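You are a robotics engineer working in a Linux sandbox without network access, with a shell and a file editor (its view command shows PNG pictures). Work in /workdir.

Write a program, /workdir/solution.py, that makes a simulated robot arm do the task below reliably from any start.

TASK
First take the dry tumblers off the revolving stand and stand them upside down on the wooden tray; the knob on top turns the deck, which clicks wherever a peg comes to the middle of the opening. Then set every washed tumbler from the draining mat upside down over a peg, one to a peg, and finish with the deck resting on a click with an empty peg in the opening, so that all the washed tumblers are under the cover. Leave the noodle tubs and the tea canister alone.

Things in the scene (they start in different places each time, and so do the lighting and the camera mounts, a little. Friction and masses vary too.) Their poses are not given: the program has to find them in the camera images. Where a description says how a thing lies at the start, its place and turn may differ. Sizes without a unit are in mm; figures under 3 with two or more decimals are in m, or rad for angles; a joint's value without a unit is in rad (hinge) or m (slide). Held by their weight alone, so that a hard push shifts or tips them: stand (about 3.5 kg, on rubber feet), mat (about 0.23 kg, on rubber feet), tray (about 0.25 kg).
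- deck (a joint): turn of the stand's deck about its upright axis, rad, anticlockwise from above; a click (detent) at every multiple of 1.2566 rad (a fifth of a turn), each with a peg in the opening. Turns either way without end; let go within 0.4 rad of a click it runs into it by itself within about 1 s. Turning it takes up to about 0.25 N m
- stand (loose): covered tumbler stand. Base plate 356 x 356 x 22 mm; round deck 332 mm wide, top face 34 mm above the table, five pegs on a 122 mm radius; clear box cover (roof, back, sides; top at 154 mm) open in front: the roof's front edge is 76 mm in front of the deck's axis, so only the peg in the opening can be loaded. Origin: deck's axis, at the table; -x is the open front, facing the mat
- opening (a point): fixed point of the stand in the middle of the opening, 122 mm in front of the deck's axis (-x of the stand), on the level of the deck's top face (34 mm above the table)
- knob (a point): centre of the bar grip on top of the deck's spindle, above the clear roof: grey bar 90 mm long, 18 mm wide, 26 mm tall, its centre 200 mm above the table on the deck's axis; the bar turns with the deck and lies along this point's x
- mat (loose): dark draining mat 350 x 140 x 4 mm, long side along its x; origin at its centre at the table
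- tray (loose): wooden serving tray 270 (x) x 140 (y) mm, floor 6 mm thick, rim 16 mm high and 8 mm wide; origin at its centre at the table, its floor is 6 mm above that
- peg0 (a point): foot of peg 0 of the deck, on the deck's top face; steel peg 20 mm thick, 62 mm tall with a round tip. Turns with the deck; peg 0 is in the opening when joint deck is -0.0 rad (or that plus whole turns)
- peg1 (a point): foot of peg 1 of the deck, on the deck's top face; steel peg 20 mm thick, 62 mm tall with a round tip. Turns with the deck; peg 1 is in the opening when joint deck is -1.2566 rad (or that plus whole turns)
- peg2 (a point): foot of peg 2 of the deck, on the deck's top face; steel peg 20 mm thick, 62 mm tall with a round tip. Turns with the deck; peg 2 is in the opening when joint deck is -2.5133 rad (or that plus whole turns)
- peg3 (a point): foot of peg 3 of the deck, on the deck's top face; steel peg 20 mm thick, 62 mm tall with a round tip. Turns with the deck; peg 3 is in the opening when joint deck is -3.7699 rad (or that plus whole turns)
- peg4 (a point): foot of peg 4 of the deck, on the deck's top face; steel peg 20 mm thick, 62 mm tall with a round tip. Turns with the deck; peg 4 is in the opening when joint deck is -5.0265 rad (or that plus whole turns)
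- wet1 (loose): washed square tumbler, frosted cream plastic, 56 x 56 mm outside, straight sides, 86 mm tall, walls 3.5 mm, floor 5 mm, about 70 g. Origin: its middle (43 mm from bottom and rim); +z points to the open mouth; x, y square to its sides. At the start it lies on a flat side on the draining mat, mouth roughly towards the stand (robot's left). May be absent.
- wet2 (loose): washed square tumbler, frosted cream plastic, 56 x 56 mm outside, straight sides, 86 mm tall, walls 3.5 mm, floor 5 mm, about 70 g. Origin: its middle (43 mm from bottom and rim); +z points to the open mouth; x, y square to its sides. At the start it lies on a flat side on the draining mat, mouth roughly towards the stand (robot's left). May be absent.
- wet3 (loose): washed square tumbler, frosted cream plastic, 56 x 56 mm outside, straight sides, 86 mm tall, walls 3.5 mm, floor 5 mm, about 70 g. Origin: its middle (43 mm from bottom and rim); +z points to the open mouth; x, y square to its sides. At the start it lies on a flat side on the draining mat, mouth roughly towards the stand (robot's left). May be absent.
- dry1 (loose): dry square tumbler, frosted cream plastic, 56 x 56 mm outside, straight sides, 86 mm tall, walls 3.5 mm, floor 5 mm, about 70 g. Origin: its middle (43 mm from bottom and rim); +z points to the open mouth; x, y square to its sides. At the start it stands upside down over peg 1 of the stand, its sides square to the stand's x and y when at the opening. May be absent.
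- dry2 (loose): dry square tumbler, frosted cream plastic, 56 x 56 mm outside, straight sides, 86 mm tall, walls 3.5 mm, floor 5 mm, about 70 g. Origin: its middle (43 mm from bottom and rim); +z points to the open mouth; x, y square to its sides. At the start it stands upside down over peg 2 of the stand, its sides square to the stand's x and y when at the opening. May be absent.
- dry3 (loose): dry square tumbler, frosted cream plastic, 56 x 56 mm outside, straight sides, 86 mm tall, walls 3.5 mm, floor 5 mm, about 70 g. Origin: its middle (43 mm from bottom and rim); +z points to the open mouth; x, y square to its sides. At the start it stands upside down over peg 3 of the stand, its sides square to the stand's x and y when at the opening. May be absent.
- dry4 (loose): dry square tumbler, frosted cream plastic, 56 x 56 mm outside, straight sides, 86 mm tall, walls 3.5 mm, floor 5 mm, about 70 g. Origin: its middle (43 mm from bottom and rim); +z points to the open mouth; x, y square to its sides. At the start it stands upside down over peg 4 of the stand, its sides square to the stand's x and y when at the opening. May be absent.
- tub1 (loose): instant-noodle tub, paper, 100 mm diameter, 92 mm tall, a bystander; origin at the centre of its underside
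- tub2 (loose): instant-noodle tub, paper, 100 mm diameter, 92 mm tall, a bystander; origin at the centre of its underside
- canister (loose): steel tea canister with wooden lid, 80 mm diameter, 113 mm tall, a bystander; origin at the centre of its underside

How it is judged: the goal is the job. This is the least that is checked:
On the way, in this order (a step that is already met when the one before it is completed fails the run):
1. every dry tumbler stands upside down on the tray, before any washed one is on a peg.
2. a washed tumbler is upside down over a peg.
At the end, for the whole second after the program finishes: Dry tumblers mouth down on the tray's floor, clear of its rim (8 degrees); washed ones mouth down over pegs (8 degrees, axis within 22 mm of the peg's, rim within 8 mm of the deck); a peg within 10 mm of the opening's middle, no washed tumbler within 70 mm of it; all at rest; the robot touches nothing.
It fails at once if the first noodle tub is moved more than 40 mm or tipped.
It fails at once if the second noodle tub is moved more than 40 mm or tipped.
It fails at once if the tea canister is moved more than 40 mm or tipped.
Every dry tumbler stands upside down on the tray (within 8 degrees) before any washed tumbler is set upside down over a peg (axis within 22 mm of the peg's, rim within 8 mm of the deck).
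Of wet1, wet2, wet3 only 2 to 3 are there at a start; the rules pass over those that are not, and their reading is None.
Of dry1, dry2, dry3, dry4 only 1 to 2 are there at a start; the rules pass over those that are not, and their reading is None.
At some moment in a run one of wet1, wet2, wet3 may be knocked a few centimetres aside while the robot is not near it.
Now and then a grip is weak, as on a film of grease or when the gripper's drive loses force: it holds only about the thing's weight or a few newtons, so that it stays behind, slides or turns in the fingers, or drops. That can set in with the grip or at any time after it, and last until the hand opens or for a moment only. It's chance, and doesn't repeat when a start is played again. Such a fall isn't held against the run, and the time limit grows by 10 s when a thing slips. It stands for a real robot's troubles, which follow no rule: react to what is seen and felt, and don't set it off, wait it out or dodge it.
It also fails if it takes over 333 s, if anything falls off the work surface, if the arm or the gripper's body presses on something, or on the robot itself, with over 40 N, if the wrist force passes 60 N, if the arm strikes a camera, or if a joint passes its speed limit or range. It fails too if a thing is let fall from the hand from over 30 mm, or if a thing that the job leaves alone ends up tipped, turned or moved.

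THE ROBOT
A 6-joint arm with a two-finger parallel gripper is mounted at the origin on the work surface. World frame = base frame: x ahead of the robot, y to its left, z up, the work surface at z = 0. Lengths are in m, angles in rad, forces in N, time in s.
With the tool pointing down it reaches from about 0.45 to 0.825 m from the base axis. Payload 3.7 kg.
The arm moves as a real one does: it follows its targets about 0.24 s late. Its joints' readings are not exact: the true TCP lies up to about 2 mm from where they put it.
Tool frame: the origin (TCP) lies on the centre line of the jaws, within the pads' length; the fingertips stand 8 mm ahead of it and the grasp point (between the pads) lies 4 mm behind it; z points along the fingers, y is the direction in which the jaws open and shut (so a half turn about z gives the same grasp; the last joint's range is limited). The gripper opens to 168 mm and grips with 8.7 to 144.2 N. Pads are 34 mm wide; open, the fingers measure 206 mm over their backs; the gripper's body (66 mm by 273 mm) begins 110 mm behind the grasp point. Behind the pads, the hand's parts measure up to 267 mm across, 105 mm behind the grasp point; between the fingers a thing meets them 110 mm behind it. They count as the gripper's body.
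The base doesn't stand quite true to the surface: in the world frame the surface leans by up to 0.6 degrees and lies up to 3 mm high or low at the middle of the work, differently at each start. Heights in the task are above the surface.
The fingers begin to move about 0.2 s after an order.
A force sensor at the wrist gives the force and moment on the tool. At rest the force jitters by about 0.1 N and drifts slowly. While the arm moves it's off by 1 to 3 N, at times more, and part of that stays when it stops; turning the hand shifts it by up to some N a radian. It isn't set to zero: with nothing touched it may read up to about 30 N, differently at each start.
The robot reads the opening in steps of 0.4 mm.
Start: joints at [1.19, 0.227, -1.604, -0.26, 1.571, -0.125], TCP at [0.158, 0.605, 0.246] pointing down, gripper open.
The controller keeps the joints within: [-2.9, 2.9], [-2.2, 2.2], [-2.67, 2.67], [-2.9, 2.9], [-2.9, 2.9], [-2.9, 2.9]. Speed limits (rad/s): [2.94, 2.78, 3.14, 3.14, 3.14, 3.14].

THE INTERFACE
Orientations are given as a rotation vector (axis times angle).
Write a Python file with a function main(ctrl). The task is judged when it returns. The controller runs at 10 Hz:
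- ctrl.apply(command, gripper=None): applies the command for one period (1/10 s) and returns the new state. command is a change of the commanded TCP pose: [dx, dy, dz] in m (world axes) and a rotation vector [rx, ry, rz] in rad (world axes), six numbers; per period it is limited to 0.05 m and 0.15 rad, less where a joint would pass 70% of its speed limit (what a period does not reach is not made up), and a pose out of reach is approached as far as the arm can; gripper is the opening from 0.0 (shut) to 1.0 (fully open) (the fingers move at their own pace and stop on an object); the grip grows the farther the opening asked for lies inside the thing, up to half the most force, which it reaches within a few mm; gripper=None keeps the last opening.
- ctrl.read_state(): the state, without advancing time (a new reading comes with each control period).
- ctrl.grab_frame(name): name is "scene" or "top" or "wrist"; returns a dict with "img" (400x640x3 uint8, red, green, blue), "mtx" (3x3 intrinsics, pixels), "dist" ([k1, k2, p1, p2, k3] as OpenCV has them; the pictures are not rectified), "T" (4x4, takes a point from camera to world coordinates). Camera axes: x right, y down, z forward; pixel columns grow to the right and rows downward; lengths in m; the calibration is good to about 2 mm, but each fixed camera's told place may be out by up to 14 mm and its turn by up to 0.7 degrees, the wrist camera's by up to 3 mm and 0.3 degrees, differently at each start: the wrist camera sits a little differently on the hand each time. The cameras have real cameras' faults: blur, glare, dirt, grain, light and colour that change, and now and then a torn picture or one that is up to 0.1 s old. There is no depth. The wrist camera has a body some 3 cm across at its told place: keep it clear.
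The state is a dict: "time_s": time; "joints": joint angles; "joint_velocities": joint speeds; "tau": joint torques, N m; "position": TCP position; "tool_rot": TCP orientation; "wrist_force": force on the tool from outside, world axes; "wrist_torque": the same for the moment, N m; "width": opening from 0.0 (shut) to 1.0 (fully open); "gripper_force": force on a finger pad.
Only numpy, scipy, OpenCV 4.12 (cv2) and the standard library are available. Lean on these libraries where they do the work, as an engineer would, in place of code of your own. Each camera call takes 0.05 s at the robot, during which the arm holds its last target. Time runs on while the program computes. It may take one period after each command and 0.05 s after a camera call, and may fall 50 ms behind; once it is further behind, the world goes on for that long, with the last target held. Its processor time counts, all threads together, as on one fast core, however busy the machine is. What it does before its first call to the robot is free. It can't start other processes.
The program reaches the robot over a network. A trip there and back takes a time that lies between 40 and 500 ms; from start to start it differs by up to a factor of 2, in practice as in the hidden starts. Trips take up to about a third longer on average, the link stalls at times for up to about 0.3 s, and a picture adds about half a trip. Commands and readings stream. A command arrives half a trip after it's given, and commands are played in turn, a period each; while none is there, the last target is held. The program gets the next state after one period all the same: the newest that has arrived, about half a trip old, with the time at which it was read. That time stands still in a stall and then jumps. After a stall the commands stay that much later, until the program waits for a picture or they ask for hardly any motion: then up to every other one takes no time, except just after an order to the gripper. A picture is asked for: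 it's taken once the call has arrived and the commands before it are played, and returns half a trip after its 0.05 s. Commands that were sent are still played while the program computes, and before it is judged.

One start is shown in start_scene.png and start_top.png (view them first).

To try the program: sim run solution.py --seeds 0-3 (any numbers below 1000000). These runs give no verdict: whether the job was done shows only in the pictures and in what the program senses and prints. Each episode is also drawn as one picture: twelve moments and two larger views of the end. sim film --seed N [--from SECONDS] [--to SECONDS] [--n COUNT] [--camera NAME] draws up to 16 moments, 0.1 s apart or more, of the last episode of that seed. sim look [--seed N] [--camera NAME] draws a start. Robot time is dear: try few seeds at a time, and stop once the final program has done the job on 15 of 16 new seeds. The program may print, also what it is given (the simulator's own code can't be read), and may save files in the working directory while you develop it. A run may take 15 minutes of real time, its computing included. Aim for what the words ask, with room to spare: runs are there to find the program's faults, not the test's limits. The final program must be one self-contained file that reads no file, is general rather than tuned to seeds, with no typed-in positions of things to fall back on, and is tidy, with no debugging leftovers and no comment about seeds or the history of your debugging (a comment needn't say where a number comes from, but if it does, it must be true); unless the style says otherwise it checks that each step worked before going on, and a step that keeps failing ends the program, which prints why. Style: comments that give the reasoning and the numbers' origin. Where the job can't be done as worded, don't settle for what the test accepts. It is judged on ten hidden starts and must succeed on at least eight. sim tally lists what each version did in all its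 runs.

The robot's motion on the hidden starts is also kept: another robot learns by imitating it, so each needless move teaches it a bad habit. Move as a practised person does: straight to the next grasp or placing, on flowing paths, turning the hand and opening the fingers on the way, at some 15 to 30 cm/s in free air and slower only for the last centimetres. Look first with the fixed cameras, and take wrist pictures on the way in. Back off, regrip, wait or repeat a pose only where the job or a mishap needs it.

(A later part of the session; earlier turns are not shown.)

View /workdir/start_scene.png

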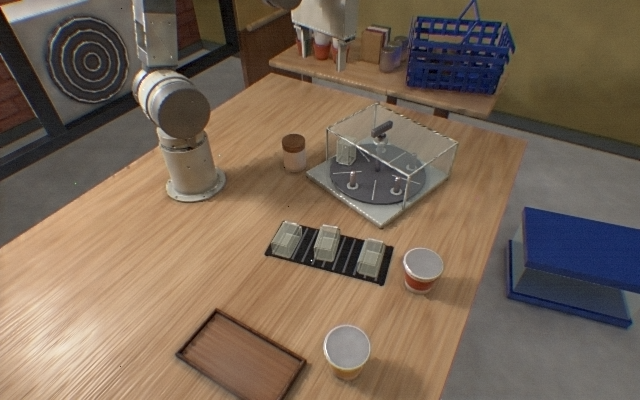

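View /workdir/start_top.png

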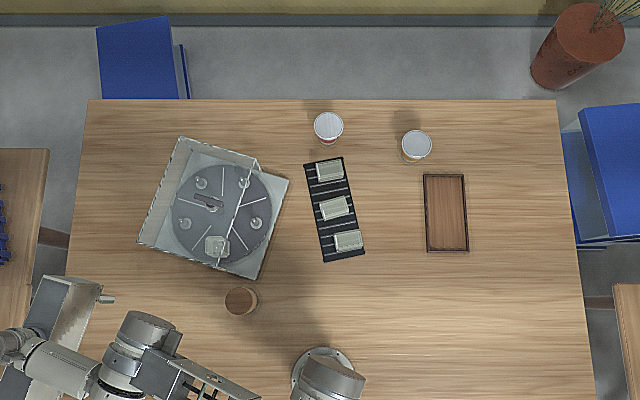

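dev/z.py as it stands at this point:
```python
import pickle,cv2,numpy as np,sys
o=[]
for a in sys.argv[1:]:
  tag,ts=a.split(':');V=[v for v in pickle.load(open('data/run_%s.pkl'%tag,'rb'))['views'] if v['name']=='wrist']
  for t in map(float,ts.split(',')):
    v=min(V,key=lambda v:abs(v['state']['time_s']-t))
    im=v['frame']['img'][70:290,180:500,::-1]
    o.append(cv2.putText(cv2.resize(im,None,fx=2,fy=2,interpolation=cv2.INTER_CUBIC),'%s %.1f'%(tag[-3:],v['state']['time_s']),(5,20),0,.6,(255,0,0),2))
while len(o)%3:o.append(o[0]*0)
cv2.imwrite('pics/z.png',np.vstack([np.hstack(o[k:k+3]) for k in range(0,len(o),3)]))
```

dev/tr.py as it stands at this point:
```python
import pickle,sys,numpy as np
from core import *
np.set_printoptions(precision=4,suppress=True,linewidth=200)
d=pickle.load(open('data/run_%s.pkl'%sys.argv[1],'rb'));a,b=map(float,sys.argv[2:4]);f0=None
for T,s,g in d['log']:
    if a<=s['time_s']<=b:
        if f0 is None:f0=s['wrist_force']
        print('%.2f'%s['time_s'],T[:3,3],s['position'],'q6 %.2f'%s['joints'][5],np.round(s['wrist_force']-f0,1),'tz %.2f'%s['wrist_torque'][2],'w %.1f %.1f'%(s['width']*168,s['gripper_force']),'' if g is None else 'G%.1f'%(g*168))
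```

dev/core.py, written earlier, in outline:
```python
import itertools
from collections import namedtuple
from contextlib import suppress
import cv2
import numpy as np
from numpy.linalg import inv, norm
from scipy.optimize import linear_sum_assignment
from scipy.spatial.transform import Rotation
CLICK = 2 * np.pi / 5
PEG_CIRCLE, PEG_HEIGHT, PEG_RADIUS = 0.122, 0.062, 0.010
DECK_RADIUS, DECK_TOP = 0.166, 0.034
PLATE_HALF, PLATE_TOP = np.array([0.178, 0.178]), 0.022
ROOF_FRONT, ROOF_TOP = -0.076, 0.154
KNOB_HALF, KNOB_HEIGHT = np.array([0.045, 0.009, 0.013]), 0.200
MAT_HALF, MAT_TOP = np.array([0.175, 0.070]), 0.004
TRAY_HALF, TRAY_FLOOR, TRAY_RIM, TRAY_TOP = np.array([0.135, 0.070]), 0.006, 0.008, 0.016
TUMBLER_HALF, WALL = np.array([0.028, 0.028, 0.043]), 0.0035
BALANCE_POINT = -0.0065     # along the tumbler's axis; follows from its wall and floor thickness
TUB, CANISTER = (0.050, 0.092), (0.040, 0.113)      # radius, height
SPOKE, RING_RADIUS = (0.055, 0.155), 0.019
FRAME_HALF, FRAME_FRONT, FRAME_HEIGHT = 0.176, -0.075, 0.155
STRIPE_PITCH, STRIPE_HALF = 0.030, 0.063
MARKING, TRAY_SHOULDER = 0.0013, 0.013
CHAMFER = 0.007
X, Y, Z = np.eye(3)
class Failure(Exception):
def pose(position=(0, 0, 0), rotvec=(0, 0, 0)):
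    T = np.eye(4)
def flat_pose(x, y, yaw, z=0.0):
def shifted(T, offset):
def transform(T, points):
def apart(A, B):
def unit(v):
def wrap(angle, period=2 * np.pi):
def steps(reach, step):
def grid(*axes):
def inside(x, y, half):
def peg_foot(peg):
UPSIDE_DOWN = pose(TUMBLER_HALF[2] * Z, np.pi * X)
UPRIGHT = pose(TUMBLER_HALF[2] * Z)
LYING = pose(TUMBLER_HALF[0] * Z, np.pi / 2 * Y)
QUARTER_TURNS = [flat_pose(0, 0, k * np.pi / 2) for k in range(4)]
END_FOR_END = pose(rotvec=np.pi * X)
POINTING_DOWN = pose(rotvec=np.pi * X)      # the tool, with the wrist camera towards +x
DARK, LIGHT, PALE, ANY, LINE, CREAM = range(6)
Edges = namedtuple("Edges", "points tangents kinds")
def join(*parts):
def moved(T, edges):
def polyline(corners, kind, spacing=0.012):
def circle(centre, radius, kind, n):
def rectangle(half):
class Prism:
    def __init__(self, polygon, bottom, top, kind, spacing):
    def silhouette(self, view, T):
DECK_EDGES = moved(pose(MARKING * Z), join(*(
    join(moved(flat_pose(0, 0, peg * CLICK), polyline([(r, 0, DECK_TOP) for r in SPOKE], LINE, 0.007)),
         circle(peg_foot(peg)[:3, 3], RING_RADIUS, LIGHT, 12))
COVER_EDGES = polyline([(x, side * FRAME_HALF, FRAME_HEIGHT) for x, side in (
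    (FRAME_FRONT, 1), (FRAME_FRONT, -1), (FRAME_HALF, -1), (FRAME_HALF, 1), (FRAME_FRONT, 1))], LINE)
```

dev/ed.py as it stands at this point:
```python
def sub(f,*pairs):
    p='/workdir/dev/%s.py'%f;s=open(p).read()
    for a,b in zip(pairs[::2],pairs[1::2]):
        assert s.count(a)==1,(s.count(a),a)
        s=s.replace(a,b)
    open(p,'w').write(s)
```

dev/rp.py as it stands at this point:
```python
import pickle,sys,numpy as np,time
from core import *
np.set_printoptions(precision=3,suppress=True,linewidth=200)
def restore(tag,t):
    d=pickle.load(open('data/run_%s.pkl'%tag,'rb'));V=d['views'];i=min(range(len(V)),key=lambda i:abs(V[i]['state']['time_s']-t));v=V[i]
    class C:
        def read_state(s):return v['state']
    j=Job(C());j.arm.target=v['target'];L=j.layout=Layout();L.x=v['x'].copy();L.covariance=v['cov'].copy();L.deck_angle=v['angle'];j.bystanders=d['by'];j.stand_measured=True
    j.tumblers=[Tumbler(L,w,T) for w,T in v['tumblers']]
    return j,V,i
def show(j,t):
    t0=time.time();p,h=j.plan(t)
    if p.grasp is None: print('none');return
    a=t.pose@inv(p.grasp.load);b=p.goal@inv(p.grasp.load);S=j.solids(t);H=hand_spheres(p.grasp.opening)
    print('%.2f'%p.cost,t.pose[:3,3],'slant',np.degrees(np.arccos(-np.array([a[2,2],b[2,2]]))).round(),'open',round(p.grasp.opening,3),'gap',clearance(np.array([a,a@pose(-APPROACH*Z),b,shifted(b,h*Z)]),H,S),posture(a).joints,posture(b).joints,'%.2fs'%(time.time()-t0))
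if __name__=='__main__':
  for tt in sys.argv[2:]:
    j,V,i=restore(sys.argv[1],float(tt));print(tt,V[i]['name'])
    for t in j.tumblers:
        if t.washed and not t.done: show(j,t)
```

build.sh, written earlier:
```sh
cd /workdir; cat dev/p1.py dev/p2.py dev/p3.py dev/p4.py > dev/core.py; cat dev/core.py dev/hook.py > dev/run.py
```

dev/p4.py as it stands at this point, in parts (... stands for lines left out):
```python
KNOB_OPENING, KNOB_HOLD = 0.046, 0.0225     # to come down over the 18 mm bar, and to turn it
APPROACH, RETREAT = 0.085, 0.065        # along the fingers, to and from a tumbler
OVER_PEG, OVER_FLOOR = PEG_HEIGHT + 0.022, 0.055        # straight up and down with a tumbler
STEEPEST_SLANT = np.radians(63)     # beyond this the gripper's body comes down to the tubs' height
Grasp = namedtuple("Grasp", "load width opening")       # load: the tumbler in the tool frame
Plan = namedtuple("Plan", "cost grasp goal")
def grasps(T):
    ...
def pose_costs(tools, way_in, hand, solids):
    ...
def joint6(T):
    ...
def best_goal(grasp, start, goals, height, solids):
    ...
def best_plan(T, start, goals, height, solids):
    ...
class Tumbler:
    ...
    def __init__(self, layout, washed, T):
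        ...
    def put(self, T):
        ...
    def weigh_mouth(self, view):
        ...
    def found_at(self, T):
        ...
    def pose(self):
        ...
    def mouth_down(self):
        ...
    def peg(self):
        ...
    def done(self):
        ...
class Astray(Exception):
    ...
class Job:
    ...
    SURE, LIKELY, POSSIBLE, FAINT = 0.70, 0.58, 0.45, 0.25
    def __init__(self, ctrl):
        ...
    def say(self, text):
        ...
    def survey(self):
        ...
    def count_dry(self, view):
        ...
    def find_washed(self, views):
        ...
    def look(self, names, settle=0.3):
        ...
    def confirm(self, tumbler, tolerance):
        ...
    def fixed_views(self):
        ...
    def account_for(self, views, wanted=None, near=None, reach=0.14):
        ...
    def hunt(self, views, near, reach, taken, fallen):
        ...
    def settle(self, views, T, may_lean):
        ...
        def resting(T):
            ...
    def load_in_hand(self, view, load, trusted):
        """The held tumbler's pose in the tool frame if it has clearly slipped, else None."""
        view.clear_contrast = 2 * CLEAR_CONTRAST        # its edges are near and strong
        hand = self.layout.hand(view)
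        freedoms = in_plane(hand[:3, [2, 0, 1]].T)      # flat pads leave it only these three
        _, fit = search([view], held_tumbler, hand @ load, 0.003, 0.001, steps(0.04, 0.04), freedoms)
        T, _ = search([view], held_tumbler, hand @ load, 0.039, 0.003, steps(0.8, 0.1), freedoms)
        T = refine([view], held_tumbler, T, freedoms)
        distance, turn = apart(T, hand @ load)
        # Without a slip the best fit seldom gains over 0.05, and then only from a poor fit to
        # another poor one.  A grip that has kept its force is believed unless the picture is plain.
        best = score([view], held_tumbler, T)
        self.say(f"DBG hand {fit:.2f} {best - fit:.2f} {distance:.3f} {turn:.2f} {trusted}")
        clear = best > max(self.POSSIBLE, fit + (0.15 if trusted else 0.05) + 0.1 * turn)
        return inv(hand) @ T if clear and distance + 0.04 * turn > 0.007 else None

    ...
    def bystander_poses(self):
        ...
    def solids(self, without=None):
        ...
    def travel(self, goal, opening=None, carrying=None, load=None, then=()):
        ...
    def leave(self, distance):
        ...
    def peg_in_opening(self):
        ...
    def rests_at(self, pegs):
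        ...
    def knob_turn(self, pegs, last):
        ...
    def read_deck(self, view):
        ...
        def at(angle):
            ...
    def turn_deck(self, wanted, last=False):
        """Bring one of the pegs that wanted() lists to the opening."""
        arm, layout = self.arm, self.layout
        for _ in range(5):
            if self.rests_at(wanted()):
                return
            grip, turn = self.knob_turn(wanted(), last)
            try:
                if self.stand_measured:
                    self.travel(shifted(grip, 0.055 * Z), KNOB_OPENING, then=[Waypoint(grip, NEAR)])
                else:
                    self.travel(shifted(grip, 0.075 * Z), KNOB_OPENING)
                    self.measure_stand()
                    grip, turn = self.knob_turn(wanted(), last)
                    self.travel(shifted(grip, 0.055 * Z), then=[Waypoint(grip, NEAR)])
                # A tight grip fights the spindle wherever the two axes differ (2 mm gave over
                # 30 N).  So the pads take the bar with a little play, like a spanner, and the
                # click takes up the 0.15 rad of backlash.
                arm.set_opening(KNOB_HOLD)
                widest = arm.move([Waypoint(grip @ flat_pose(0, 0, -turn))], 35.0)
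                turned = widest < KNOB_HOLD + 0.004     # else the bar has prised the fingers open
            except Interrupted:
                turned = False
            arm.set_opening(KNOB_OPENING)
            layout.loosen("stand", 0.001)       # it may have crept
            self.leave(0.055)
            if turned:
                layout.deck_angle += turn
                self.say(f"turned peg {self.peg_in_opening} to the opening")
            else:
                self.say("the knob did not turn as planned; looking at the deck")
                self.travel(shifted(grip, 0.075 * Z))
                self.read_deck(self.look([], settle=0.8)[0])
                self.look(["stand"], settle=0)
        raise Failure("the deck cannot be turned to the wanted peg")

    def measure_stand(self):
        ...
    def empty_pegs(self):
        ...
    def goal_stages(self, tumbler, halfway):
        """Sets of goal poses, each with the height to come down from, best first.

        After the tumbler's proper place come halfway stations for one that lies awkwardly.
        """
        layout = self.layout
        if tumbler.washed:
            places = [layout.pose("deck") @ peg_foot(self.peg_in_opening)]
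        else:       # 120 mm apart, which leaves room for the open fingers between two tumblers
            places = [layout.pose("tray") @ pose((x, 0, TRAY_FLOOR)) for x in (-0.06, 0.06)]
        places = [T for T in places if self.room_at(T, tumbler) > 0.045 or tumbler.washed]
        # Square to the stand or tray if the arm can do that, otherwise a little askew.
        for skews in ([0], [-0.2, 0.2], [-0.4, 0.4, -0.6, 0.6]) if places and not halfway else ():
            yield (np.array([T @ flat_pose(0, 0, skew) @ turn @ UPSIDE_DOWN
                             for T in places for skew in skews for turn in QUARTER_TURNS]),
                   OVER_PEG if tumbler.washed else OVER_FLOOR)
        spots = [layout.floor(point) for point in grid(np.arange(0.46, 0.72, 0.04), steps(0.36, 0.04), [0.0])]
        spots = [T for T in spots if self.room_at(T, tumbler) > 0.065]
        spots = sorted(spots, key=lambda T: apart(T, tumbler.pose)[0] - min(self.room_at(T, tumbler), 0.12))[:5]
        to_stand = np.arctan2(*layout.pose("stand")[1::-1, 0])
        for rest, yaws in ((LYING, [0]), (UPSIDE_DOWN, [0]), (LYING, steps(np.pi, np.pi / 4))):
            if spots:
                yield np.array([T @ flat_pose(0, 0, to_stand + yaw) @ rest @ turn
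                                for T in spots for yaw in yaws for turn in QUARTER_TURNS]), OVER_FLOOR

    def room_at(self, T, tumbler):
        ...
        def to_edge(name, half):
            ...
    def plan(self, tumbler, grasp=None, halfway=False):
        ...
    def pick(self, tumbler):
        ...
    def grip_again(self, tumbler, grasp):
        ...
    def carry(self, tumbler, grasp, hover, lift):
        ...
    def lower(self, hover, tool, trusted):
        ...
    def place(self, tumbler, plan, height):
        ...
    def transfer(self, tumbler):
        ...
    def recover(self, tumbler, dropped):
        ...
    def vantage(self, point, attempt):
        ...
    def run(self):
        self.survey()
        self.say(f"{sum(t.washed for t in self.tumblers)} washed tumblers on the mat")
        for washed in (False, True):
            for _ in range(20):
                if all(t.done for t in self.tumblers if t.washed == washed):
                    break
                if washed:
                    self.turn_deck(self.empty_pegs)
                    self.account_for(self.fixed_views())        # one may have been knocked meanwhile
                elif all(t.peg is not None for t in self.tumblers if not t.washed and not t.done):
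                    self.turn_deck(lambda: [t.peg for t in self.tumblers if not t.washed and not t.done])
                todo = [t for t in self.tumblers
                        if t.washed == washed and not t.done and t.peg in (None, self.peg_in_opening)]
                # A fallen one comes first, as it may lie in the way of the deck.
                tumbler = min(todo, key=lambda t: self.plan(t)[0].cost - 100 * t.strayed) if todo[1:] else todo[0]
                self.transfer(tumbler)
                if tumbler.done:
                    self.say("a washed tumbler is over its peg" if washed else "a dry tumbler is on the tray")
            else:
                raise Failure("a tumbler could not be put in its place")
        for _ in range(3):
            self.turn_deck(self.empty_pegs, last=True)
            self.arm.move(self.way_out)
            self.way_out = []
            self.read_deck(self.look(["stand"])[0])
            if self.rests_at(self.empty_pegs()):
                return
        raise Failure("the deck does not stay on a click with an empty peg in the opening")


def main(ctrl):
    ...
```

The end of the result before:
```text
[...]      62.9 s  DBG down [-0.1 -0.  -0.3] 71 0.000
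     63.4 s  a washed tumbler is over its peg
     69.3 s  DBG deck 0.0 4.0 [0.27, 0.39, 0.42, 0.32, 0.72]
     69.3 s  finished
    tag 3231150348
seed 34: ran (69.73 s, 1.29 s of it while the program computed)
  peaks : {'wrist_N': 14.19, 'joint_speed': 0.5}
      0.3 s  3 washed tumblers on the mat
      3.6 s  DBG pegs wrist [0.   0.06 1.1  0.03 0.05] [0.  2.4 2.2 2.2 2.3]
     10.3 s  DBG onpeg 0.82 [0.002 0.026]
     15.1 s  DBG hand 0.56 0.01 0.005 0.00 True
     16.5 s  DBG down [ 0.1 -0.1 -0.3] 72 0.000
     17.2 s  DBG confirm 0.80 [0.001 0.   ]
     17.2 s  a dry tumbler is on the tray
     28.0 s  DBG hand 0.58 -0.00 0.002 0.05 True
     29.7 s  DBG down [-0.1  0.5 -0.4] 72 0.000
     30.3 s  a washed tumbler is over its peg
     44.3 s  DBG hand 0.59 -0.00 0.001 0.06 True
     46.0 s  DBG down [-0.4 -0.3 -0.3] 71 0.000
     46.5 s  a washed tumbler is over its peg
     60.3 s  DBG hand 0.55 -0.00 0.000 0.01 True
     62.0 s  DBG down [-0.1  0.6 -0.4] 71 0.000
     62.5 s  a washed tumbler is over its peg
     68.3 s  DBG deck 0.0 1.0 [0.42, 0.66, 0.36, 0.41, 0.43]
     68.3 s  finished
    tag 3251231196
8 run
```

```bash
cd /workdir; export OMP_NUM_THREADS=1; cat > dev/pk.py <<'E'
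import pickle,sys,glob,os,numpy as np
for f in sorted(glob.glob('data/run_*.pkl'),key=os.path.getmtime)[-int(sys.argv[1]):]:
    d=pickle.load(open(f,'rb'));L=d['log'];F=np.array([s['wrist_force'] for _,s,_ in L]);t=np.array([s['time_s'] for _,s,_ in L]);P=np.array([s['position'] for _,s,_ in L])
    from scipy.ndimage import median_filter
    D=F-median_filter(F,(61,1),mode='nearest');n=np.linalg.norm(D,axis=1);o=[]
    while n.max()>14:
        i=n.argmax();o.append((round(t[i],1),'%s %s'%('knob' if P[i,2]>.18 else 'tray' if P[i,1]<-.25 else 'mat' if P[i,2]<.045 else 'peg',D[i].round().astype(int))));n[max(i-15,0):i+15]=0
    print(f[-8:-4],' | '.join('%s %s'%x for x in sorted(o)))
E
python3 dev/pk.py 8; python3 dev/z.py 3162294135:9.3,14.1,19.2 3231150348:25.8,30.9,33.2 3162347595:9,14,16.2; python3 dev/tr.py 3162294135 10 14 | awk 'NR%3==0'
```

View /workdir/pics/z.png

```text
8727 16.1 tray [-2  3 26] | 55.1 mat [-3 -3 16]
7297 7.1 knob [  1 -15   8] | 33.8 knob [-22  -7  20]
4135 6.1 knob [13  2 -7] | 24.7 knob [ -6 -13   6] | 34.0 tray [-2  2 14] | 51.2 knob [-23  -5  18]
7595 5.8 knob [16 -4 -5] | 15.5 tray [-4  3 21] | 31.2 tray [-3  2 14] | 61.4 mat [-7  0 13] | 70.8 knob [-20  -2  18]
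5092 15.5 tray [-1  2 14] | 46.8 knob [-22   0  19]
7564 36.0 knob [-18  -4  15] | 42.6 mat [-9 -1 14]
0348 6.0 knob [12  4 -7] | 16.0 tray [-2  4 22] | 22.9 knob [12  4 -7] | 67.0 knob [-14  -3  13]
1196 6.1 knob [12  5 -6] | 34.1 knob [11  5 -7]
10.28 [0.5455 0.1493 0.0827] [0.5454 0.1494 0.1015] q6 -1.19 [0.5 0.  0.8] tz 0.14 w 86.1 0.0 
10.57 [0.5455 0.1492 0.0779] [0.5451 0.1494 0.081 ] q6 -1.18 [ 0.2 -0.9  0.3] tz 0.15 w 86.1 0.0 
10.87 [0.5455 0.1492 0.0779] [0.5458 0.1495 0.079 ] q6 -1.18 [ 0.6 -0.6  0.8] tz 0.15 w 60.4 0.0 
11.17 [0.5455 0.1492 0.0779] [0.5462 0.1494 0.079 ] q6 -1.18 [ 0.  -1.3  7.4] tz 0.20 w 56.8 70.1 
11.47 [0.5455 0.1492 0.1006] [0.5436 0.1491 0.0806] q6 -1.18 [ 0.  -0.9 -1. ] tz 0.15 w 56.8 70.1 
11.78 [0.5422 0.1349 0.1534] [0.545  0.1492 0.1167] q6 -1.18 [0.9 1.6 0.2] tz 0.14 w 56.8 70.1 
12.07 [0.5251 0.0608 0.1516] [0.5395 0.114  0.1543] q6 -1.16 [1.9 1.3 2.6] tz 0.15 w 56.8 70.1 
12.38 [ 0.5064 -0.0205  0.1422] [0.5217 0.0384 0.1503] q6 -1.10 [ 0.   0.9 -0.6] tz 0.11 w 56.8 70.1 
12.68 [ 0.4878 -0.1018  0.1328] [ 0.5034 -0.0427  0.1413] q6 -1.04 [1.1 0.2 1.5] tz 0.08 w 56.8 70.1 
12.97 [ 0.4691 -0.1831  0.1234] [ 0.4851 -0.1242  0.1328] q6 -0.98 [ 0.8 -0.8  0.5] tz 0.03 w 56.8 70.1 
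13.28 [ 0.4504 -0.2643  0.114 ] [ 0.4654 -0.2049  0.1223] q6 -0.91 [-0.4  0.3  0.4] tz -0.01 w 56.8 70.1 
13.57 [ 0.4354 -0.3296  0.1064] [ 0.4469 -0.2842  0.113 ] q6 -0.86 [ 1.7 -2.2  0.3] tz -0.05 w 56.8 70.1 
13.88 [ 0.4321 -0.3438  0.1048] [ 0.4346 -0.3331  0.1063] q6 -0.84 [ 0.6 -1.5 -0. ] tz -0.07 w 56.8 70.1
```

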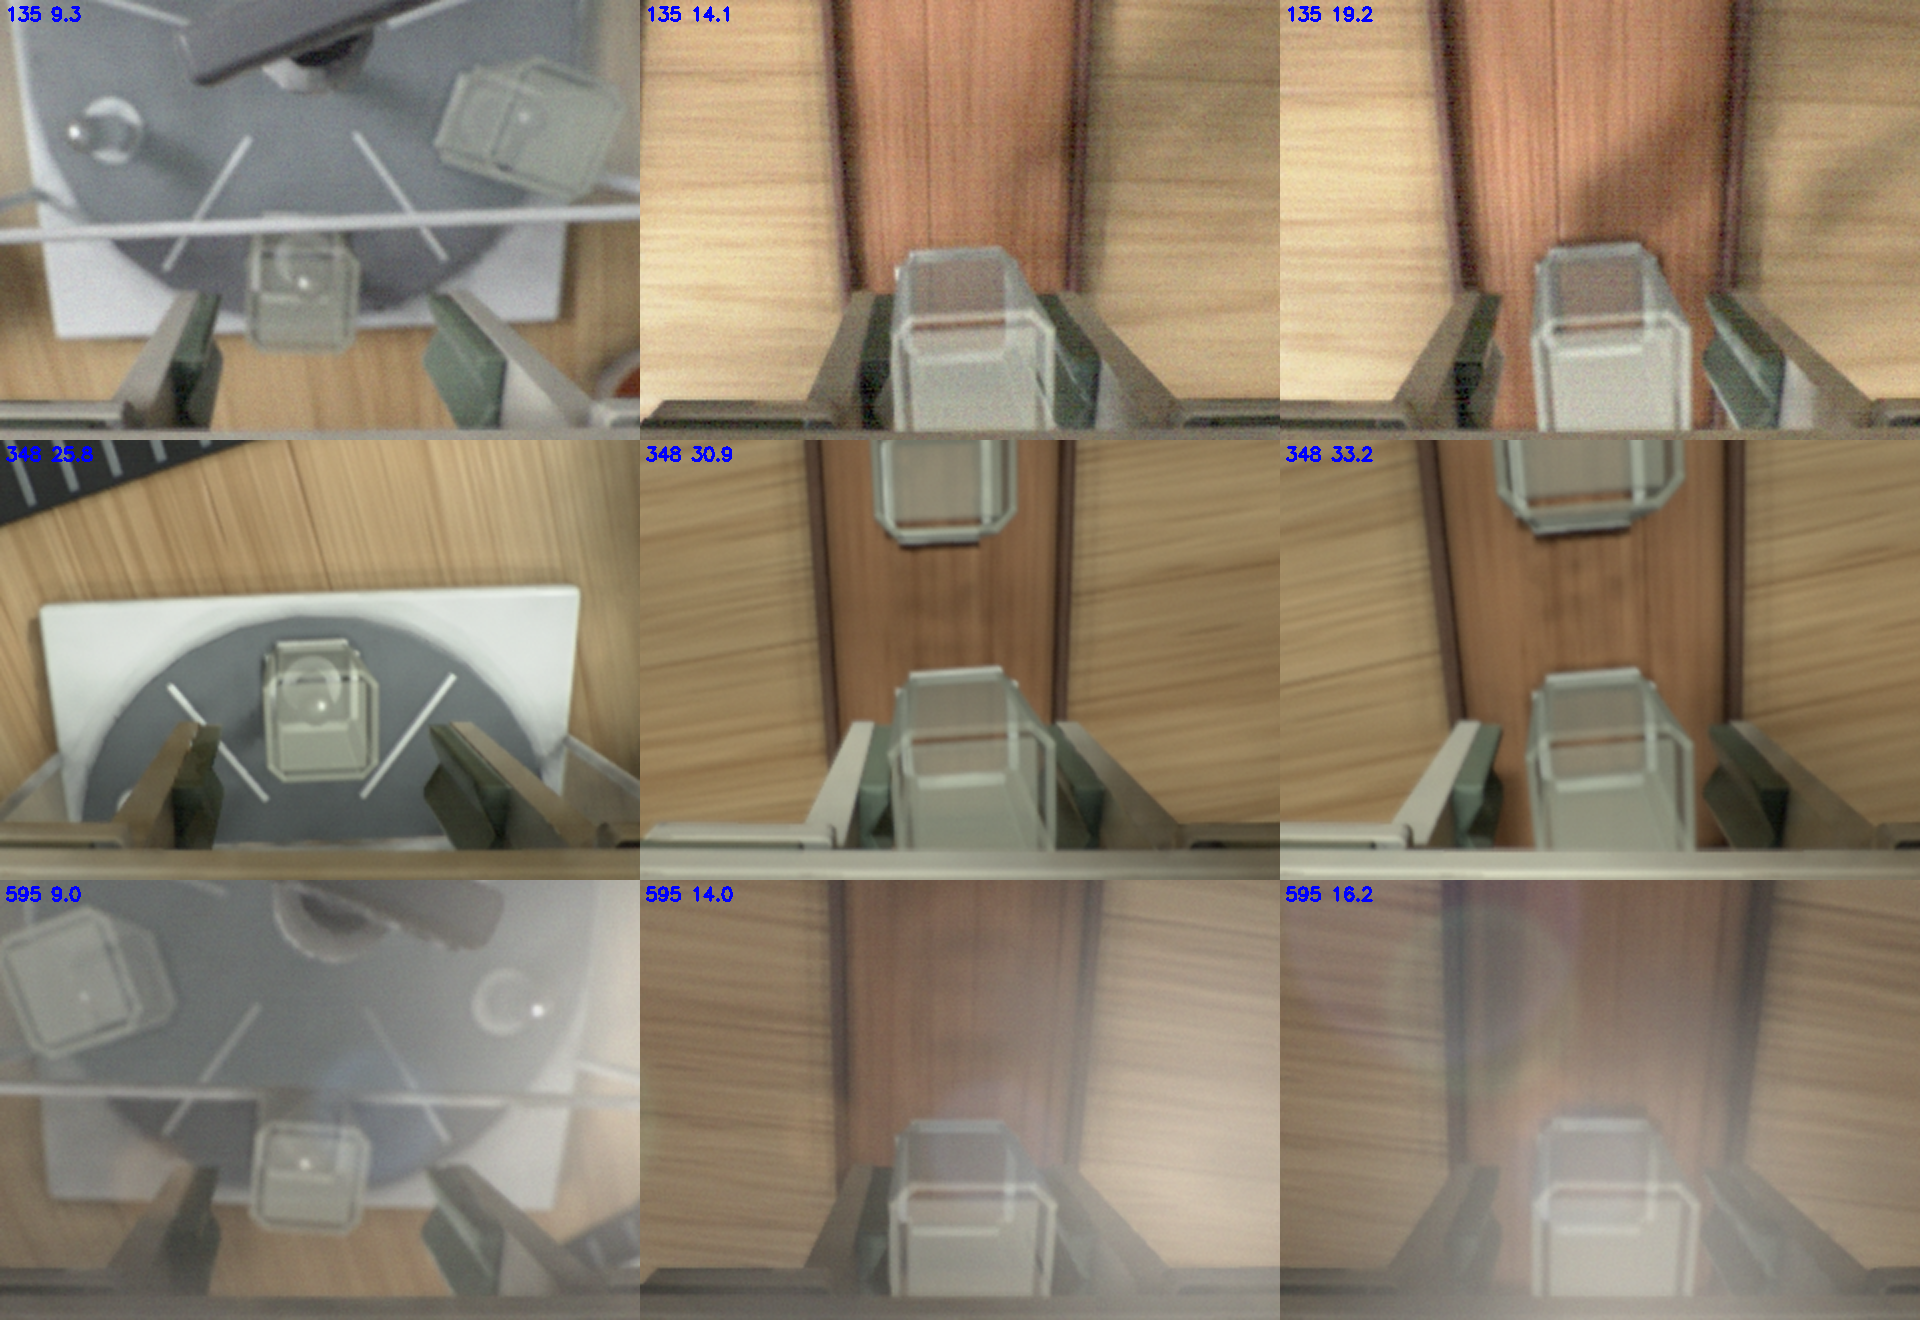

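```bash
cd /workdir; export OMP_NUM_THREADS=1; python3 dev/tr.py 3162307297 32 35.3; cat > dev/st.py <<'E'
import pickle,sys,glob,os,numpy as np
from core import *
np.set_printoptions(precision=1,suppress=True,linewidth=220)
for f in sorted(glob.glob('data/run_*.pkl'),key=os.path.getmtime)[-int(sys.argv[1]):]:
    d=pickle.load(open(f,'rb'));L=Layout();i=L.index['stand'];X=[(v['x'][i]) for v in d['views'][4:] if v['name']=='wrist']+[d['x'][i]]
    X=np.array(X);print(f[-8:-4],' '.join('%.1f,%.1f'%tuple(x[:2]) for x in (X-X[0])*1000), 'yaw %.3f'%(X[-1,2]-X[0,2]))
E
python3 dev/st.py 8
```

```text
32.09 [0.5382 0.2913 0.2122] [0.537  0.2903 0.2382] q6 1.52 [0. 0. 0.] tz 0.06 w 45.9 0.0 
32.19 [0.5382 0.2913 0.2052] [0.5371 0.2913 0.2265] q6 1.53 [-0.  -1.3 -0.6] tz 0.07 w 45.9 0.0 
32.29 [0.5382 0.2913 0.2011] [0.5386 0.2907 0.2181] q6 1.54 [-0.3 -2.  -0.6] tz 0.07 w 45.9 0.0 
32.39 [0.5382 0.2913 0.1999] [0.5389 0.2902 0.2109] q6 1.54 [-0.2 -2.2 -0.6] tz 0.06 w 45.9 0.0 G22.5
32.48 [0.5382 0.2913 0.1999] [0.5389 0.2903 0.2063] q6 1.54 [-0.1 -1.9 -0.3] tz 0.05 w 45.9 0.0 
32.58 [0.5382 0.2913 0.1999] [0.5387 0.2908 0.2036] q6 1.54 [-0.4 -2.1 -0.1] tz 0.06 w 45.9 0.0 
32.69 [0.5382 0.2913 0.1999] [0.5387 0.2913 0.2024] q6 1.54 [-0.3 -1.9 -0.1] tz 0.05 w 35.3 0.0 
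32.79 [0.5382 0.2913 0.1999] [0.5387 0.2915 0.2019] q6 1.54 [-0.3 -2.   0.3] tz 0.06 w 24.4 0.0 
32.89 [0.5382 0.2913 0.1999] [0.5386 0.2916 0.2016] q6 1.54 [-0.3 -2.1  0.2] tz 0.06 w 22.6 0.0 
32.99 [0.5382 0.2913 0.1999] [0.5385 0.2917 0.2013] q6 1.54 [-0.3 -2.1  0. ] tz 0.05 w 22.6 0.0 
33.08 [0.5382 0.2913 0.1999] [0.5384 0.2917 0.2011] q6 1.54 [-0.3 -1.9  0.3] tz 0.05 w 22.6 0.0 
33.19 [0.5382 0.2913 0.1999] [0.5384 0.2917 0.201 ] q6 1.53 [-0.3 -1.9  0. ] tz 0.05 w 22.6 0.0 
33.29 [0.5382 0.2913 0.1999] [0.5384 0.2917 0.2009] q6 1.50 [-0.7 -2.  -0.5] tz 0.05 w 22.6 0.0 
33.39 [0.5382 0.2913 0.1999] [0.5384 0.2917 0.2009] q6 1.45 [-0.3 -1.9 -0.1] tz 0.04 w 22.6 0.0 
33.49 [0.5382 0.2913 0.1999] [0.5381 0.2919 0.2007] q6 1.38 [-13.4  -3.7   9.4] tz -0.24 w 22.6 6.6 
33.59 [0.5382 0.2913 0.1999] [0.5379 0.292  0.2006] q6 1.28 [-17.   -7.4  14.5] tz -0.29 w 22.6 8.5 
33.69 [0.5382 0.2913 0.1999] [0.5379 0.2919 0.2005] q6 1.16 [-21.5  -9.2  18.6] tz -0.39 w 22.6 10.5 
33.79 [0.5382 0.2913 0.1999] [0.5378 0.2918 0.2005] q6 1.03 [-22.4  -9.4  20.1] tz -0.44 w 22.6 10.8 
33.89 [0.5382 0.2913 0.1999] [0.5378 0.2917 0.2005] q6 0.90 [-19.6  -9.2  17.3] tz -0.37 w 22.6 8.7 
33.99 [0.5382 0.2913 0.1999] [0.538  0.2916 0.2005] q6 0.77 [-7.6 -6.3  7.6] tz -0.15 w 22.6 3.8 
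34.09 [0.5382 0.2913 0.1999] [0.5382 0.2917 0.2006] q6 0.64 [-0.5 -1.1 -0.5] tz 0.02 w 22.6 0.0 
34.19 [0.5382 0.2913 0.1999] [0.5383 0.2917 0.2006] q6 0.53 [-0.6 -1.9  0.2] tz 0.02 w 22.6 0.0 
34.29 [0.5382 0.2913 0.1999] [0.5385 0.2912 0.2006] q6 0.43 [ 1.8 -7.   1.3] tz 0.11 w 22.6 2.3 
34.39 [0.5382 0.2913 0.1999] [0.5384 0.2912 0.2005] q6 0.36 [-1.8 -4.2  1.5] tz 0.04 w 22.6 1.1 G46.0
34.49 [0.5382 0.2913 0.1999] [0.5383 0.2914 0.2005] q6 0.32 [-0.9 -3.2  0.1] tz 0.02 w 22.6 0.5 
34.59 [0.5382 0.2913 0.1999] [0.5381 0.2917 0.2004] q6 0.30 [-1.3 -2.8  0.3] tz 0.01 w 22.6 0.4 
34.69 [0.5382 0.2913 0.1999] [0.5381 0.292  0.2005] q6 0.29 [-0.4 -1.8  0.3] tz 0.01 w 32.1 0.0 
34.78 [0.5382 0.2913 0.1999] [0.5381 0.292  0.2005] q6 0.29 [-0.3 -1.9 -0.1] tz 0.00 w 43.4 0.0 
8727 0.0,0.0 -0.7,0.2 -0.2,0.4 -0.2,0.4 -0.4,-0.0 -0.7,-0.3 -0.6,-0.6 -0.7,-0.7 -0.8,-0.6 -0.8,-0.7 -1.1,-0.6 yaw -0.005
7297 0.0,0.0 -0.6,-0.4 -0.3,-0.6 -0.3,-0.6 -1.1,-0.0 -1.0,-0.6 -1.2,-0.8 -1.4,-0.9 -0.8,-1.1 -0.6,-1.3 -1.2,-0.9 yaw 0.000
4135 0.0,0.0 -0.5,-0.6 0.5,-1.1 0.5,-1.1 -0.1,-1.7 -0.2,-2.2 -0.2,-2.2 1.2,-1.8 0.9,-1.9 1.8,-1.8 1.5,-1.9 0.9,-1.8 yaw -0.010
7595 0.0,0.0 0.0,-0.2 -0.2,-0.4 -0.2,-0.4 -0.1,-0.5 -0.2,-0.7 -0.2,-0.7 0.4,-1.3 0.8,-1.4 0.8,-1.4 0.8,-1.4 1.6,-1.4 2.5,-1.4 2.7,-1.1 2.3,-1.7 2.3,-1.6 1.6,-1.4 yaw -0.014
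5092 0.0,0.0 -0.1,-0.2 -0.6,-0.3 -0.6,-0.3 -0.4,-0.9 0.4,-1.3 0.8,-1.4 0.9,-1.5 0.0,-1.0 yaw -0.004
7564 0.0,0.0 0.0,1.4 0.0,1.4 0.6,1.7 0.6,1.7 1.5,1.6 2.2,1.5 3.1,1.3 2.5,1.3 2.1,1.2 yaw -0.008
0348 0.0,0.0 -0.1,0.0 -0.4,0.1 -0.4,0.1 -0.9,-0.1 -0.2,-0.2 -0.2,-0.2 -0.2,-0.4 -0.5,-0.5 -0.3,-0.7 -0.3,-0.7 -1.1,-0.7 yaw -0.002
1196 0.0,0.0 -0.4,0.1 -0.8,0.3 -0.8,0.3 -0.1,0.1 0.3,0.2 0.6,0.3 0.4,0.4 0.9,1.2 0.8,1.0 0.2,0.8 yaw -0.012
```

```bash
cd /workdir/dev; python3 - <<'E'
from ed import sub
sub('p4','(0.15 if trusted else 0.05)','(0.22 if trusted else 0.05)',
'flat_pose(0, 0, -turn))], 35.0)','flat_pose(0, 0, -turn))], 42.0)',
'''        else:       # 120 mm apart, which leaves room for the open fingers between two tumblers
            places = [layout.pose("tray") @ pose((x, 0, TRAY_FLOOR)) for x in (-0.06, 0.06)]''',
'''        else:
            # 120 mm apart, which leaves room for the open fingers between two tumblers, and
            # 2 mm high, because the tray's floor is usually met that much early.
            places = [layout.pose("tray") @ pose((x, 0, TRAY_FLOOR + 0.002)) for x in (-0.06, 0.06)]''')
E
cd ..; sh dev/build.sh; export OMP_NUM_THREADS=1; cat > dev/sw.py <<'E'
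from rp import *
import collections
rng=np.random.default_rng(int(sys.argv[1]));res=collections.Counter();worst=0
for tag,t0,washed in [('3162098727',19,True),('3162307297',20,True),('3231150348',37,True),('3162294135',27.5,False),('3227757564',9.6,False),('3251231196',10.3,False)]:
  for k in range(30):
    j,V,i=restore(tag,t0);L=j.layout
    t=[t for t in j.tumblers if t.washed==washed and not t.done][0]
    a=(L.pose('deck')@peg_foot(j.peg_in_opening))[:3,3];b=t.pose[:3,3] if washed else L.pose('tray')[:3,3]
    while True:
        p=a+rng.uniform(0,1.1)*(b-a)+np.r_[rng.normal(0,.05,2),0]
        kind=rng.choice(['lie','lie','lie','down','up']);T=L.floor(p)@flat_pose(0,0,rng.uniform(-3.14,3.14))@{'lie':LYING,'down':UPSIDE_DOWN,'up':pose(.043*Z)}[kind]
        P=transform(T,TUMBLER.edges.points);fl=L.height_above_floor(P*(1,1,0))
        sol=[s for s in j.solids(t)[5:]]
        def dist(s):
            q=np.maximum(np.abs(transform(s[0],P))-s[1],0);return np.hypot(np.maximum(np.hypot(q[:,0],q[:,1])-s[2],0),q[:,2]).min()
        if np.ptp(fl)<.006 and min(map(dist,sol))>.002: break
    t.put(T);t.strayed=True;n=0;tr=[]
    while not t.done and n<6:
        c=time.time();pl,h=j.plan(t);worst=max(worst,time.time()-c)
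        if pl.grasp is None: n='none%d'%n;break
        tool=t.pose@inv(pl.grasp.load);goal=pl.goal@inv(pl.grasp.load)
        try:
            route(j.arm.target,tool@pose(-APPROACH*Z),hand_spheres(pl.grasp.opening),j.solids())
            route(shifted(tool,OVER_FLOOR*Z),shifted(goal,h*Z),hand_spheres(pl.grasp.opening,pl.grasp.load),j.solids(t))
        except Failure: n='route%d'%n;break
        t.put(pl.goal);j.arm.target=goal@pose(-RETREAT*Z);n+=1;tr.append(round(pl.cost,1))
    res[(washed,str(kind),n)]+=1
    if not isinstance(n,int) or n>3: print(tag,washed,kind,n,T[:3,3],T[:3,2],'stand',L.local('stand',T[:3,3]),tr)
for k in sorted(res,key=str):print(k,res[k])
print(worst)
E
python3 dev/sw.py 0
```

```text
3162098727 True up none0 [0.567 0.181 0.077] [ 0.001 -0.002  1.   ] stand [-0.068 -0.027  0.077] []
3162098727 True up none0 [0.509 0.219 0.077] [ 0.001 -0.002  1.   ] stand [-0.051  0.04   0.077] []
3162294135 False up none0 [ 0.592 -0.165  0.045] [0.    0.001 1.   ] stand [-0.426 -0.081  0.047] []
3227757564 False up none0 [0.572 0.255 0.078] [-0.004 -0.004  1.   ] stand [-0.018 -0.036  0.077] []
3251231196 False lie none0 [ 0.612 -0.16   0.025] [-0.322 -0.947 -0.003] stand [-0.415 -0.086  0.028] []
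(False, 'down', 0) 1
(False, 'down', 1) 20
(False, 'lie', 'none0') 1
(False, 'lie', 1) 29
(False, 'lie', 2) 11
(False, 'up', 'none0') 2
(False, 'up', 2) 26
(True, 'down', 1) 13
(True, 'lie', 1) 34
(True, 'lie', 2) 23
(True, 'up', 'none0') 2
(True, 'up', 2) 18
0.4157583713531494
```

```bash
cd /workdir; export OMP_NUM_THREADS=1; cat > dev/sw2.py <<'E'
from rp import *
import collections,glob,os
rng=np.random.default_rng(int(sys.argv[1]));res=collections.Counter();worst=0
for f in sorted(glob.glob('data/run_*.pkl'),key=os.path.getmtime)[-28:]:
  tag=f[9:-4];d=pickle.load(open(f,'rb'));ts=[t for t,s in d['out'] if 'dry tumbler is on' in s]
  if not ts: continue
  for k in range(8):
    j,V,i=restore(tag,ts[-1]+.35);L=j.layout
    W=[t for t in j.tumblers if t.washed];t=W[rng.integers(len(W))];T0=t.pose
    a=rng.uniform(0,6.28);dd=rng.uniform(.03,.11);yaw=rng.normal(0,.25);sol=j.solids(t)[2:]
    for s in np.linspace(0,1,30) if k else []:
        T=nudged(T0,s*np.r_[dd*np.cos(a),dd*np.sin(a),0,0,0,yaw]);P=transform(T,TUMBLER.edges.points)
        def dist(s):
            q=np.maximum(np.abs(transform(s[0],P))-s[1],0);return np.hypot(np.maximum(np.hypot(q[:,0],q[:,1])-s[2],0),q[:,2]).min()
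        if min(map(dist,sol))<.002: break
        t.put(shifted(T,(.028-L.height_above_floor(T[:3,3]))*Z))
    T=t.pose;n=0;tr=[]
    while not all(t.done for t in W) and n<8:
        L.deck_angle=-CLICK*j.empty_pegs()[0]
        t=min([t for t in W if not t.done],key=lambda t:j.plan(t)[0].cost-100*t.strayed);pl,h=j.plan(t)
        if pl.grasp is None: n='none%d'%n;break
        tool=t.pose@inv(pl.grasp.load);goal=pl.goal@inv(pl.grasp.load)
        try:
            route(j.arm.target,tool@pose(-APPROACH*Z),hand_spheres(pl.grasp.opening),j.solids())
            route(shifted(tool,OVER_FLOOR*Z),shifted(goal,h*Z),hand_spheres(pl.grasp.opening,pl.grasp.load),j.solids(t))
        except Failure: n='route%d'%n;break
        t.put(pl.goal);t.strayed=not t.done;j.arm.target=goal@pose(-RETREAT*Z);n+=1;tr.append(round(float(pl.cost),1))
    e=n if isinstance(n,str) else n-len(W);res[(k>0,e)]+=1
    if e!=0: print(tag,k,e,T[:3,3],T[:3,2],'stand',L.local('stand',T[:3,3]),tr)
for k in sorted(res,key=str):print(k,res[k])
E
python3 dev/sw2.py 0
```

```text
2309288671 2 1 [ 0.627 -0.162  0.032] [0.285 0.958 0.   ] stand [-0.365 -0.159  0.032] [30.8, 4.7, 3.3]
2309397219 2 1 [ 0.51  -0.116  0.029] [0.255 0.967 0.006] stand [-0.363 -0.023  0.032] [3.1, 30.9, 3.2, 3.4]
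2309417492 4 1 [ 0.588 -0.147  0.031] [0.217 0.976 0.008] stand [-0.443 -0.172  0.032] [3.3, 30.9, 3.3, 3.6]
2309417492 6 1 [ 0.481 -0.056  0.031] [0.01  1.    0.008] stand [-0.385 -0.044  0.032] [3.2, 31.0, 3.2, 3.6]
2462432243 1 1 [ 0.73  -0.074  0.031] [-0.47   0.883  0.008] stand [-0.281 -0.31   0.032] [3.2, 30.3, 3.5]
2462432243 5 1 [ 0.641 -0.093  0.031] [0.097 0.995 0.008] stand [-0.328 -0.232  0.032] [30.8, 3.2, 3.5]
2462404626 1 1 [ 0.619 -0.078  0.031] [0.101 0.995 0.01 ] stand [-0.318 -0.138  0.032] [3.1, 30.9, 3.2, 3.3]
2462404626 2 1 [ 0.623 -0.085  0.031] [0.179 0.984 0.01 ] stand [-0.324 -0.143  0.032] [3.1, 30.9, 3.2, 3.3]
2462404626 6 1 [ 0.623 -0.111  0.031] [0.198 0.98  0.01 ] stand [-0.35  -0.149  0.032] [3.1, 30.9, 3.3, 3.4]
2462362882 7 1 [ 0.648 -0.005  0.033] [0.005 1.    0.005] stand [-0.243 -0.222  0.032] [3.2, 31.0, 3.6, 3.6]
2462463039 6 1 [ 0.502 -0.125  0.033] [-0.343  0.939 -0.002] stand [-0.429 -0.042  0.032] [3.6, 30.9, 3.2, 3.5]
2540204209 4 1 [ 0.706 -0.046  0.032] [0.02  1.    0.001] stand [-0.236 -0.235  0.032] [3.5, 3.4, 30.9, 3.1]
2540204209 7 1 [ 0.329 -0.026  0.028] [0.498 0.867 0.001] stand [-0.342  0.127  0.028] [3.5, 3.4, 31.5, 3.3]
2543245107 3 1 [ 0.509 -0.09   0.031] [0.018 1.    0.002] stand [-0.325  0.018  0.032] [3.6, 30.9, 3.1, 3.4]
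2543245107 6 1 [ 0.633 -0.097  0.031] [-0.405  0.914  0.002] stand [-0.319 -0.106  0.032] [3.6, 31.0, 3.1, 3.3]
2591904973 4 1 [ 0.642 -0.037  0.033] [ 0.094  0.996 -0.002] stand [-0.279 -0.181  0.032] [3.1, 30.9, 3.1, 3.4]
2591904973 5 1 [ 0.74  -0.004  0.03 ] [ 0.106  0.994 -0.002] stand [-0.218 -0.263  0.028] [3.1, 3.4, 31.0, 3.1]
2591904973 6 1 [ 0.629 -0.086  0.033] [-0.052  0.999 -0.002] stand [-0.33  -0.185  0.032] [3.1, 31.0, 3.1, 3.4]
2857578177 3 1 [ 0.486 -0.113  0.032] [-0.449  0.894 -0.001] stand [-0.405 -0.041  0.032] [3.6, 31.2, 3.2, 3.5]
2857570517 6 1 [ 0.499 -0.055  0.032] [0.34  0.941 0.001] stand [-0.313 -0.04   0.032] [3.5, 30.9, 3.2, 3.4]
2857570457 2 1 [0.732 0.021 0.029] [-0.164  0.986 -0.001] stand [-0.196 -0.248  0.028] [3.1, 3.4, 31.6, 3.1]
2857570457 3 1 [ 0.635 -0.069  0.033] [ 0.166  0.986 -0.001] stand [-0.312 -0.185  0.032] [3.1, 30.9, 3.1, 3.5]
2857570457 5 1 [ 0.51  -0.086  0.033] [ 0.351  0.936 -0.001] stand [-0.368 -0.072  0.032] [3.1, 31.0, 3.1, 3.3]
2857570457 6 1 [ 0.641 -0.076  0.033] [-0.023  1.    -0.001] stand [-0.317 -0.193  0.032] [3.1, 31.0, 3.1, 3.5]
2857570457 7 1 [ 0.64  -0.117  0.033] [-0.32   0.947 -0.001] stand [-0.356 -0.205  0.032] [3.1, 31.1, 3.2, 3.5]
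2857718249 2 1 [ 0.494 -0.056  0.03 ] [0.269 0.963 0.012] stand [-0.29   0.028  0.032] [3.6, 30.9, 3.2, 3.2]
2857718249 3 1 [ 0.481 -0.161  0.029] [0.297 0.955 0.012] stand [-0.396  0.022  0.032] [3.6, 30.9, 3.2, 3.4]
2857718249 4 1 [ 0.496 -0.115  0.029] [0.256 0.967 0.012] stand [-0.348  0.016  0.032] [3.6, 30.8, 3.1, 3.4]
2857718249 6 1 [ 0.478 -0.115  0.029] [0.188 0.982 0.012] stand [-0.351  0.034  0.032] [3.6, 30.8, 3.4, 3.4]
2857718249 7 1 [ 0.469 -0.165  0.025] [-0.171  0.985  0.012] stand [-0.402  0.034  0.028] [3.6, 31.0, 3.3, 3.7]
2916812759 2 1 [ 0.619 -0.097  0.03 ] [-0.132  0.991  0.001] stand [-0.329 -0.127  0.032] [3.5, 30.9, 3.2, 3.2]
2916812759 3 1 [ 0.625 -0.127  0.03 ] [-0.094  0.996  0.001] stand [-0.359 -0.135  0.032] [3.5, 30.9, 3.2, 3.2]
2918480633 2 1 [ 0.621 -0.168  0.031] [0.242 0.97  0.009] stand [-0.466 -0.208  0.032] [3.2, 30.9, 3.3, 3.5]
2918480633 3 1 [ 0.499 -0.07   0.031] [0.408 0.913 0.01 ] stand [-0.398 -0.067  0.032] [3.2, 31.0, 3.2, 3.5]
2918480633 6 1 [ 0.497 -0.088  0.031] [-0.025  1.     0.01 ] stand [-0.417 -0.069  0.032] [3.2, 31.0, 3.3, 3.5]
2947935598 4 1 [ 0.707 -0.042  0.032] [-0.027  1.    -0.002] stand [-0.225 -0.253  0.032] [3.0, 30.9, 3.1]
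2947935598 5 1 [ 0.705 -0.067  0.032] [-0.068  0.998 -0.002] stand [-0.25  -0.257  0.032] [3.0, 30.9, 3.1]
2947935598 7 1 [ 0.633 -0.086  0.032] [-0.25   0.968 -0.002] stand [-0.287 -0.192  0.032] [30.8, 3.1, 3.4]
2937101750 1 1 [ 0.631 -0.109  0.033] [0.04  0.999 0.004] stand [-0.315 -0.209  0.032] [3.4, 31.0, 3.2, 3.5]
2937101750 3 1 [ 0.629 -0.131  0.033] [0.065 0.998 0.004] stand [-0.336 -0.214  0.032] [3.4, 31.0, 3.2, 3.5]
2937101750 6 1 [ 0.63  -0.143  0.033] [-0.108  0.994  0.004] stand [-0.347 -0.22   0.032] [3.4, 31.0, 3.2, 3.5]
3162098727 3 1 [ 0.509 -0.049  0.031] [0.228 0.974 0.002] stand [-0.305 -0.048  0.032] [3.5, 30.9, 3.2, 3.4]
3162294135 2 1 [ 0.599 -0.116  0.03 ] [ 0.02   1.    -0.001] stand [-0.375 -0.084  0.032] [31.1, 3.1, 3.3]
3162347595 4 1 [ 0.523 -0.089  0.032] [0.15  0.989 0.006] stand [-0.334 -0.1    0.032] [3.1, 31.2, 3.3, 3.4]
3227757564 7 1 [ 0.485 -0.021  0.031] [-0.216  0.976  0.005] stand [-0.307  0.001  0.032] [31.1, 3.1, 3.4]
3251231196 3 1 [ 0.618 -0.089  0.029] [-0.544  0.839  0.004] stand [-0.344 -0.089  0.032] [3.7, 30.9, 3.1, 3.5]
3251231196 5 1 [ 0.573 -0.057  0.029] [-0.395  0.919  0.004] stand [-0.317 -0.041  0.032] [3.7, 30.9, 3.1, 3.4]
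(False, 0) 28
(True, 0) 149
(True, 1) 47
```

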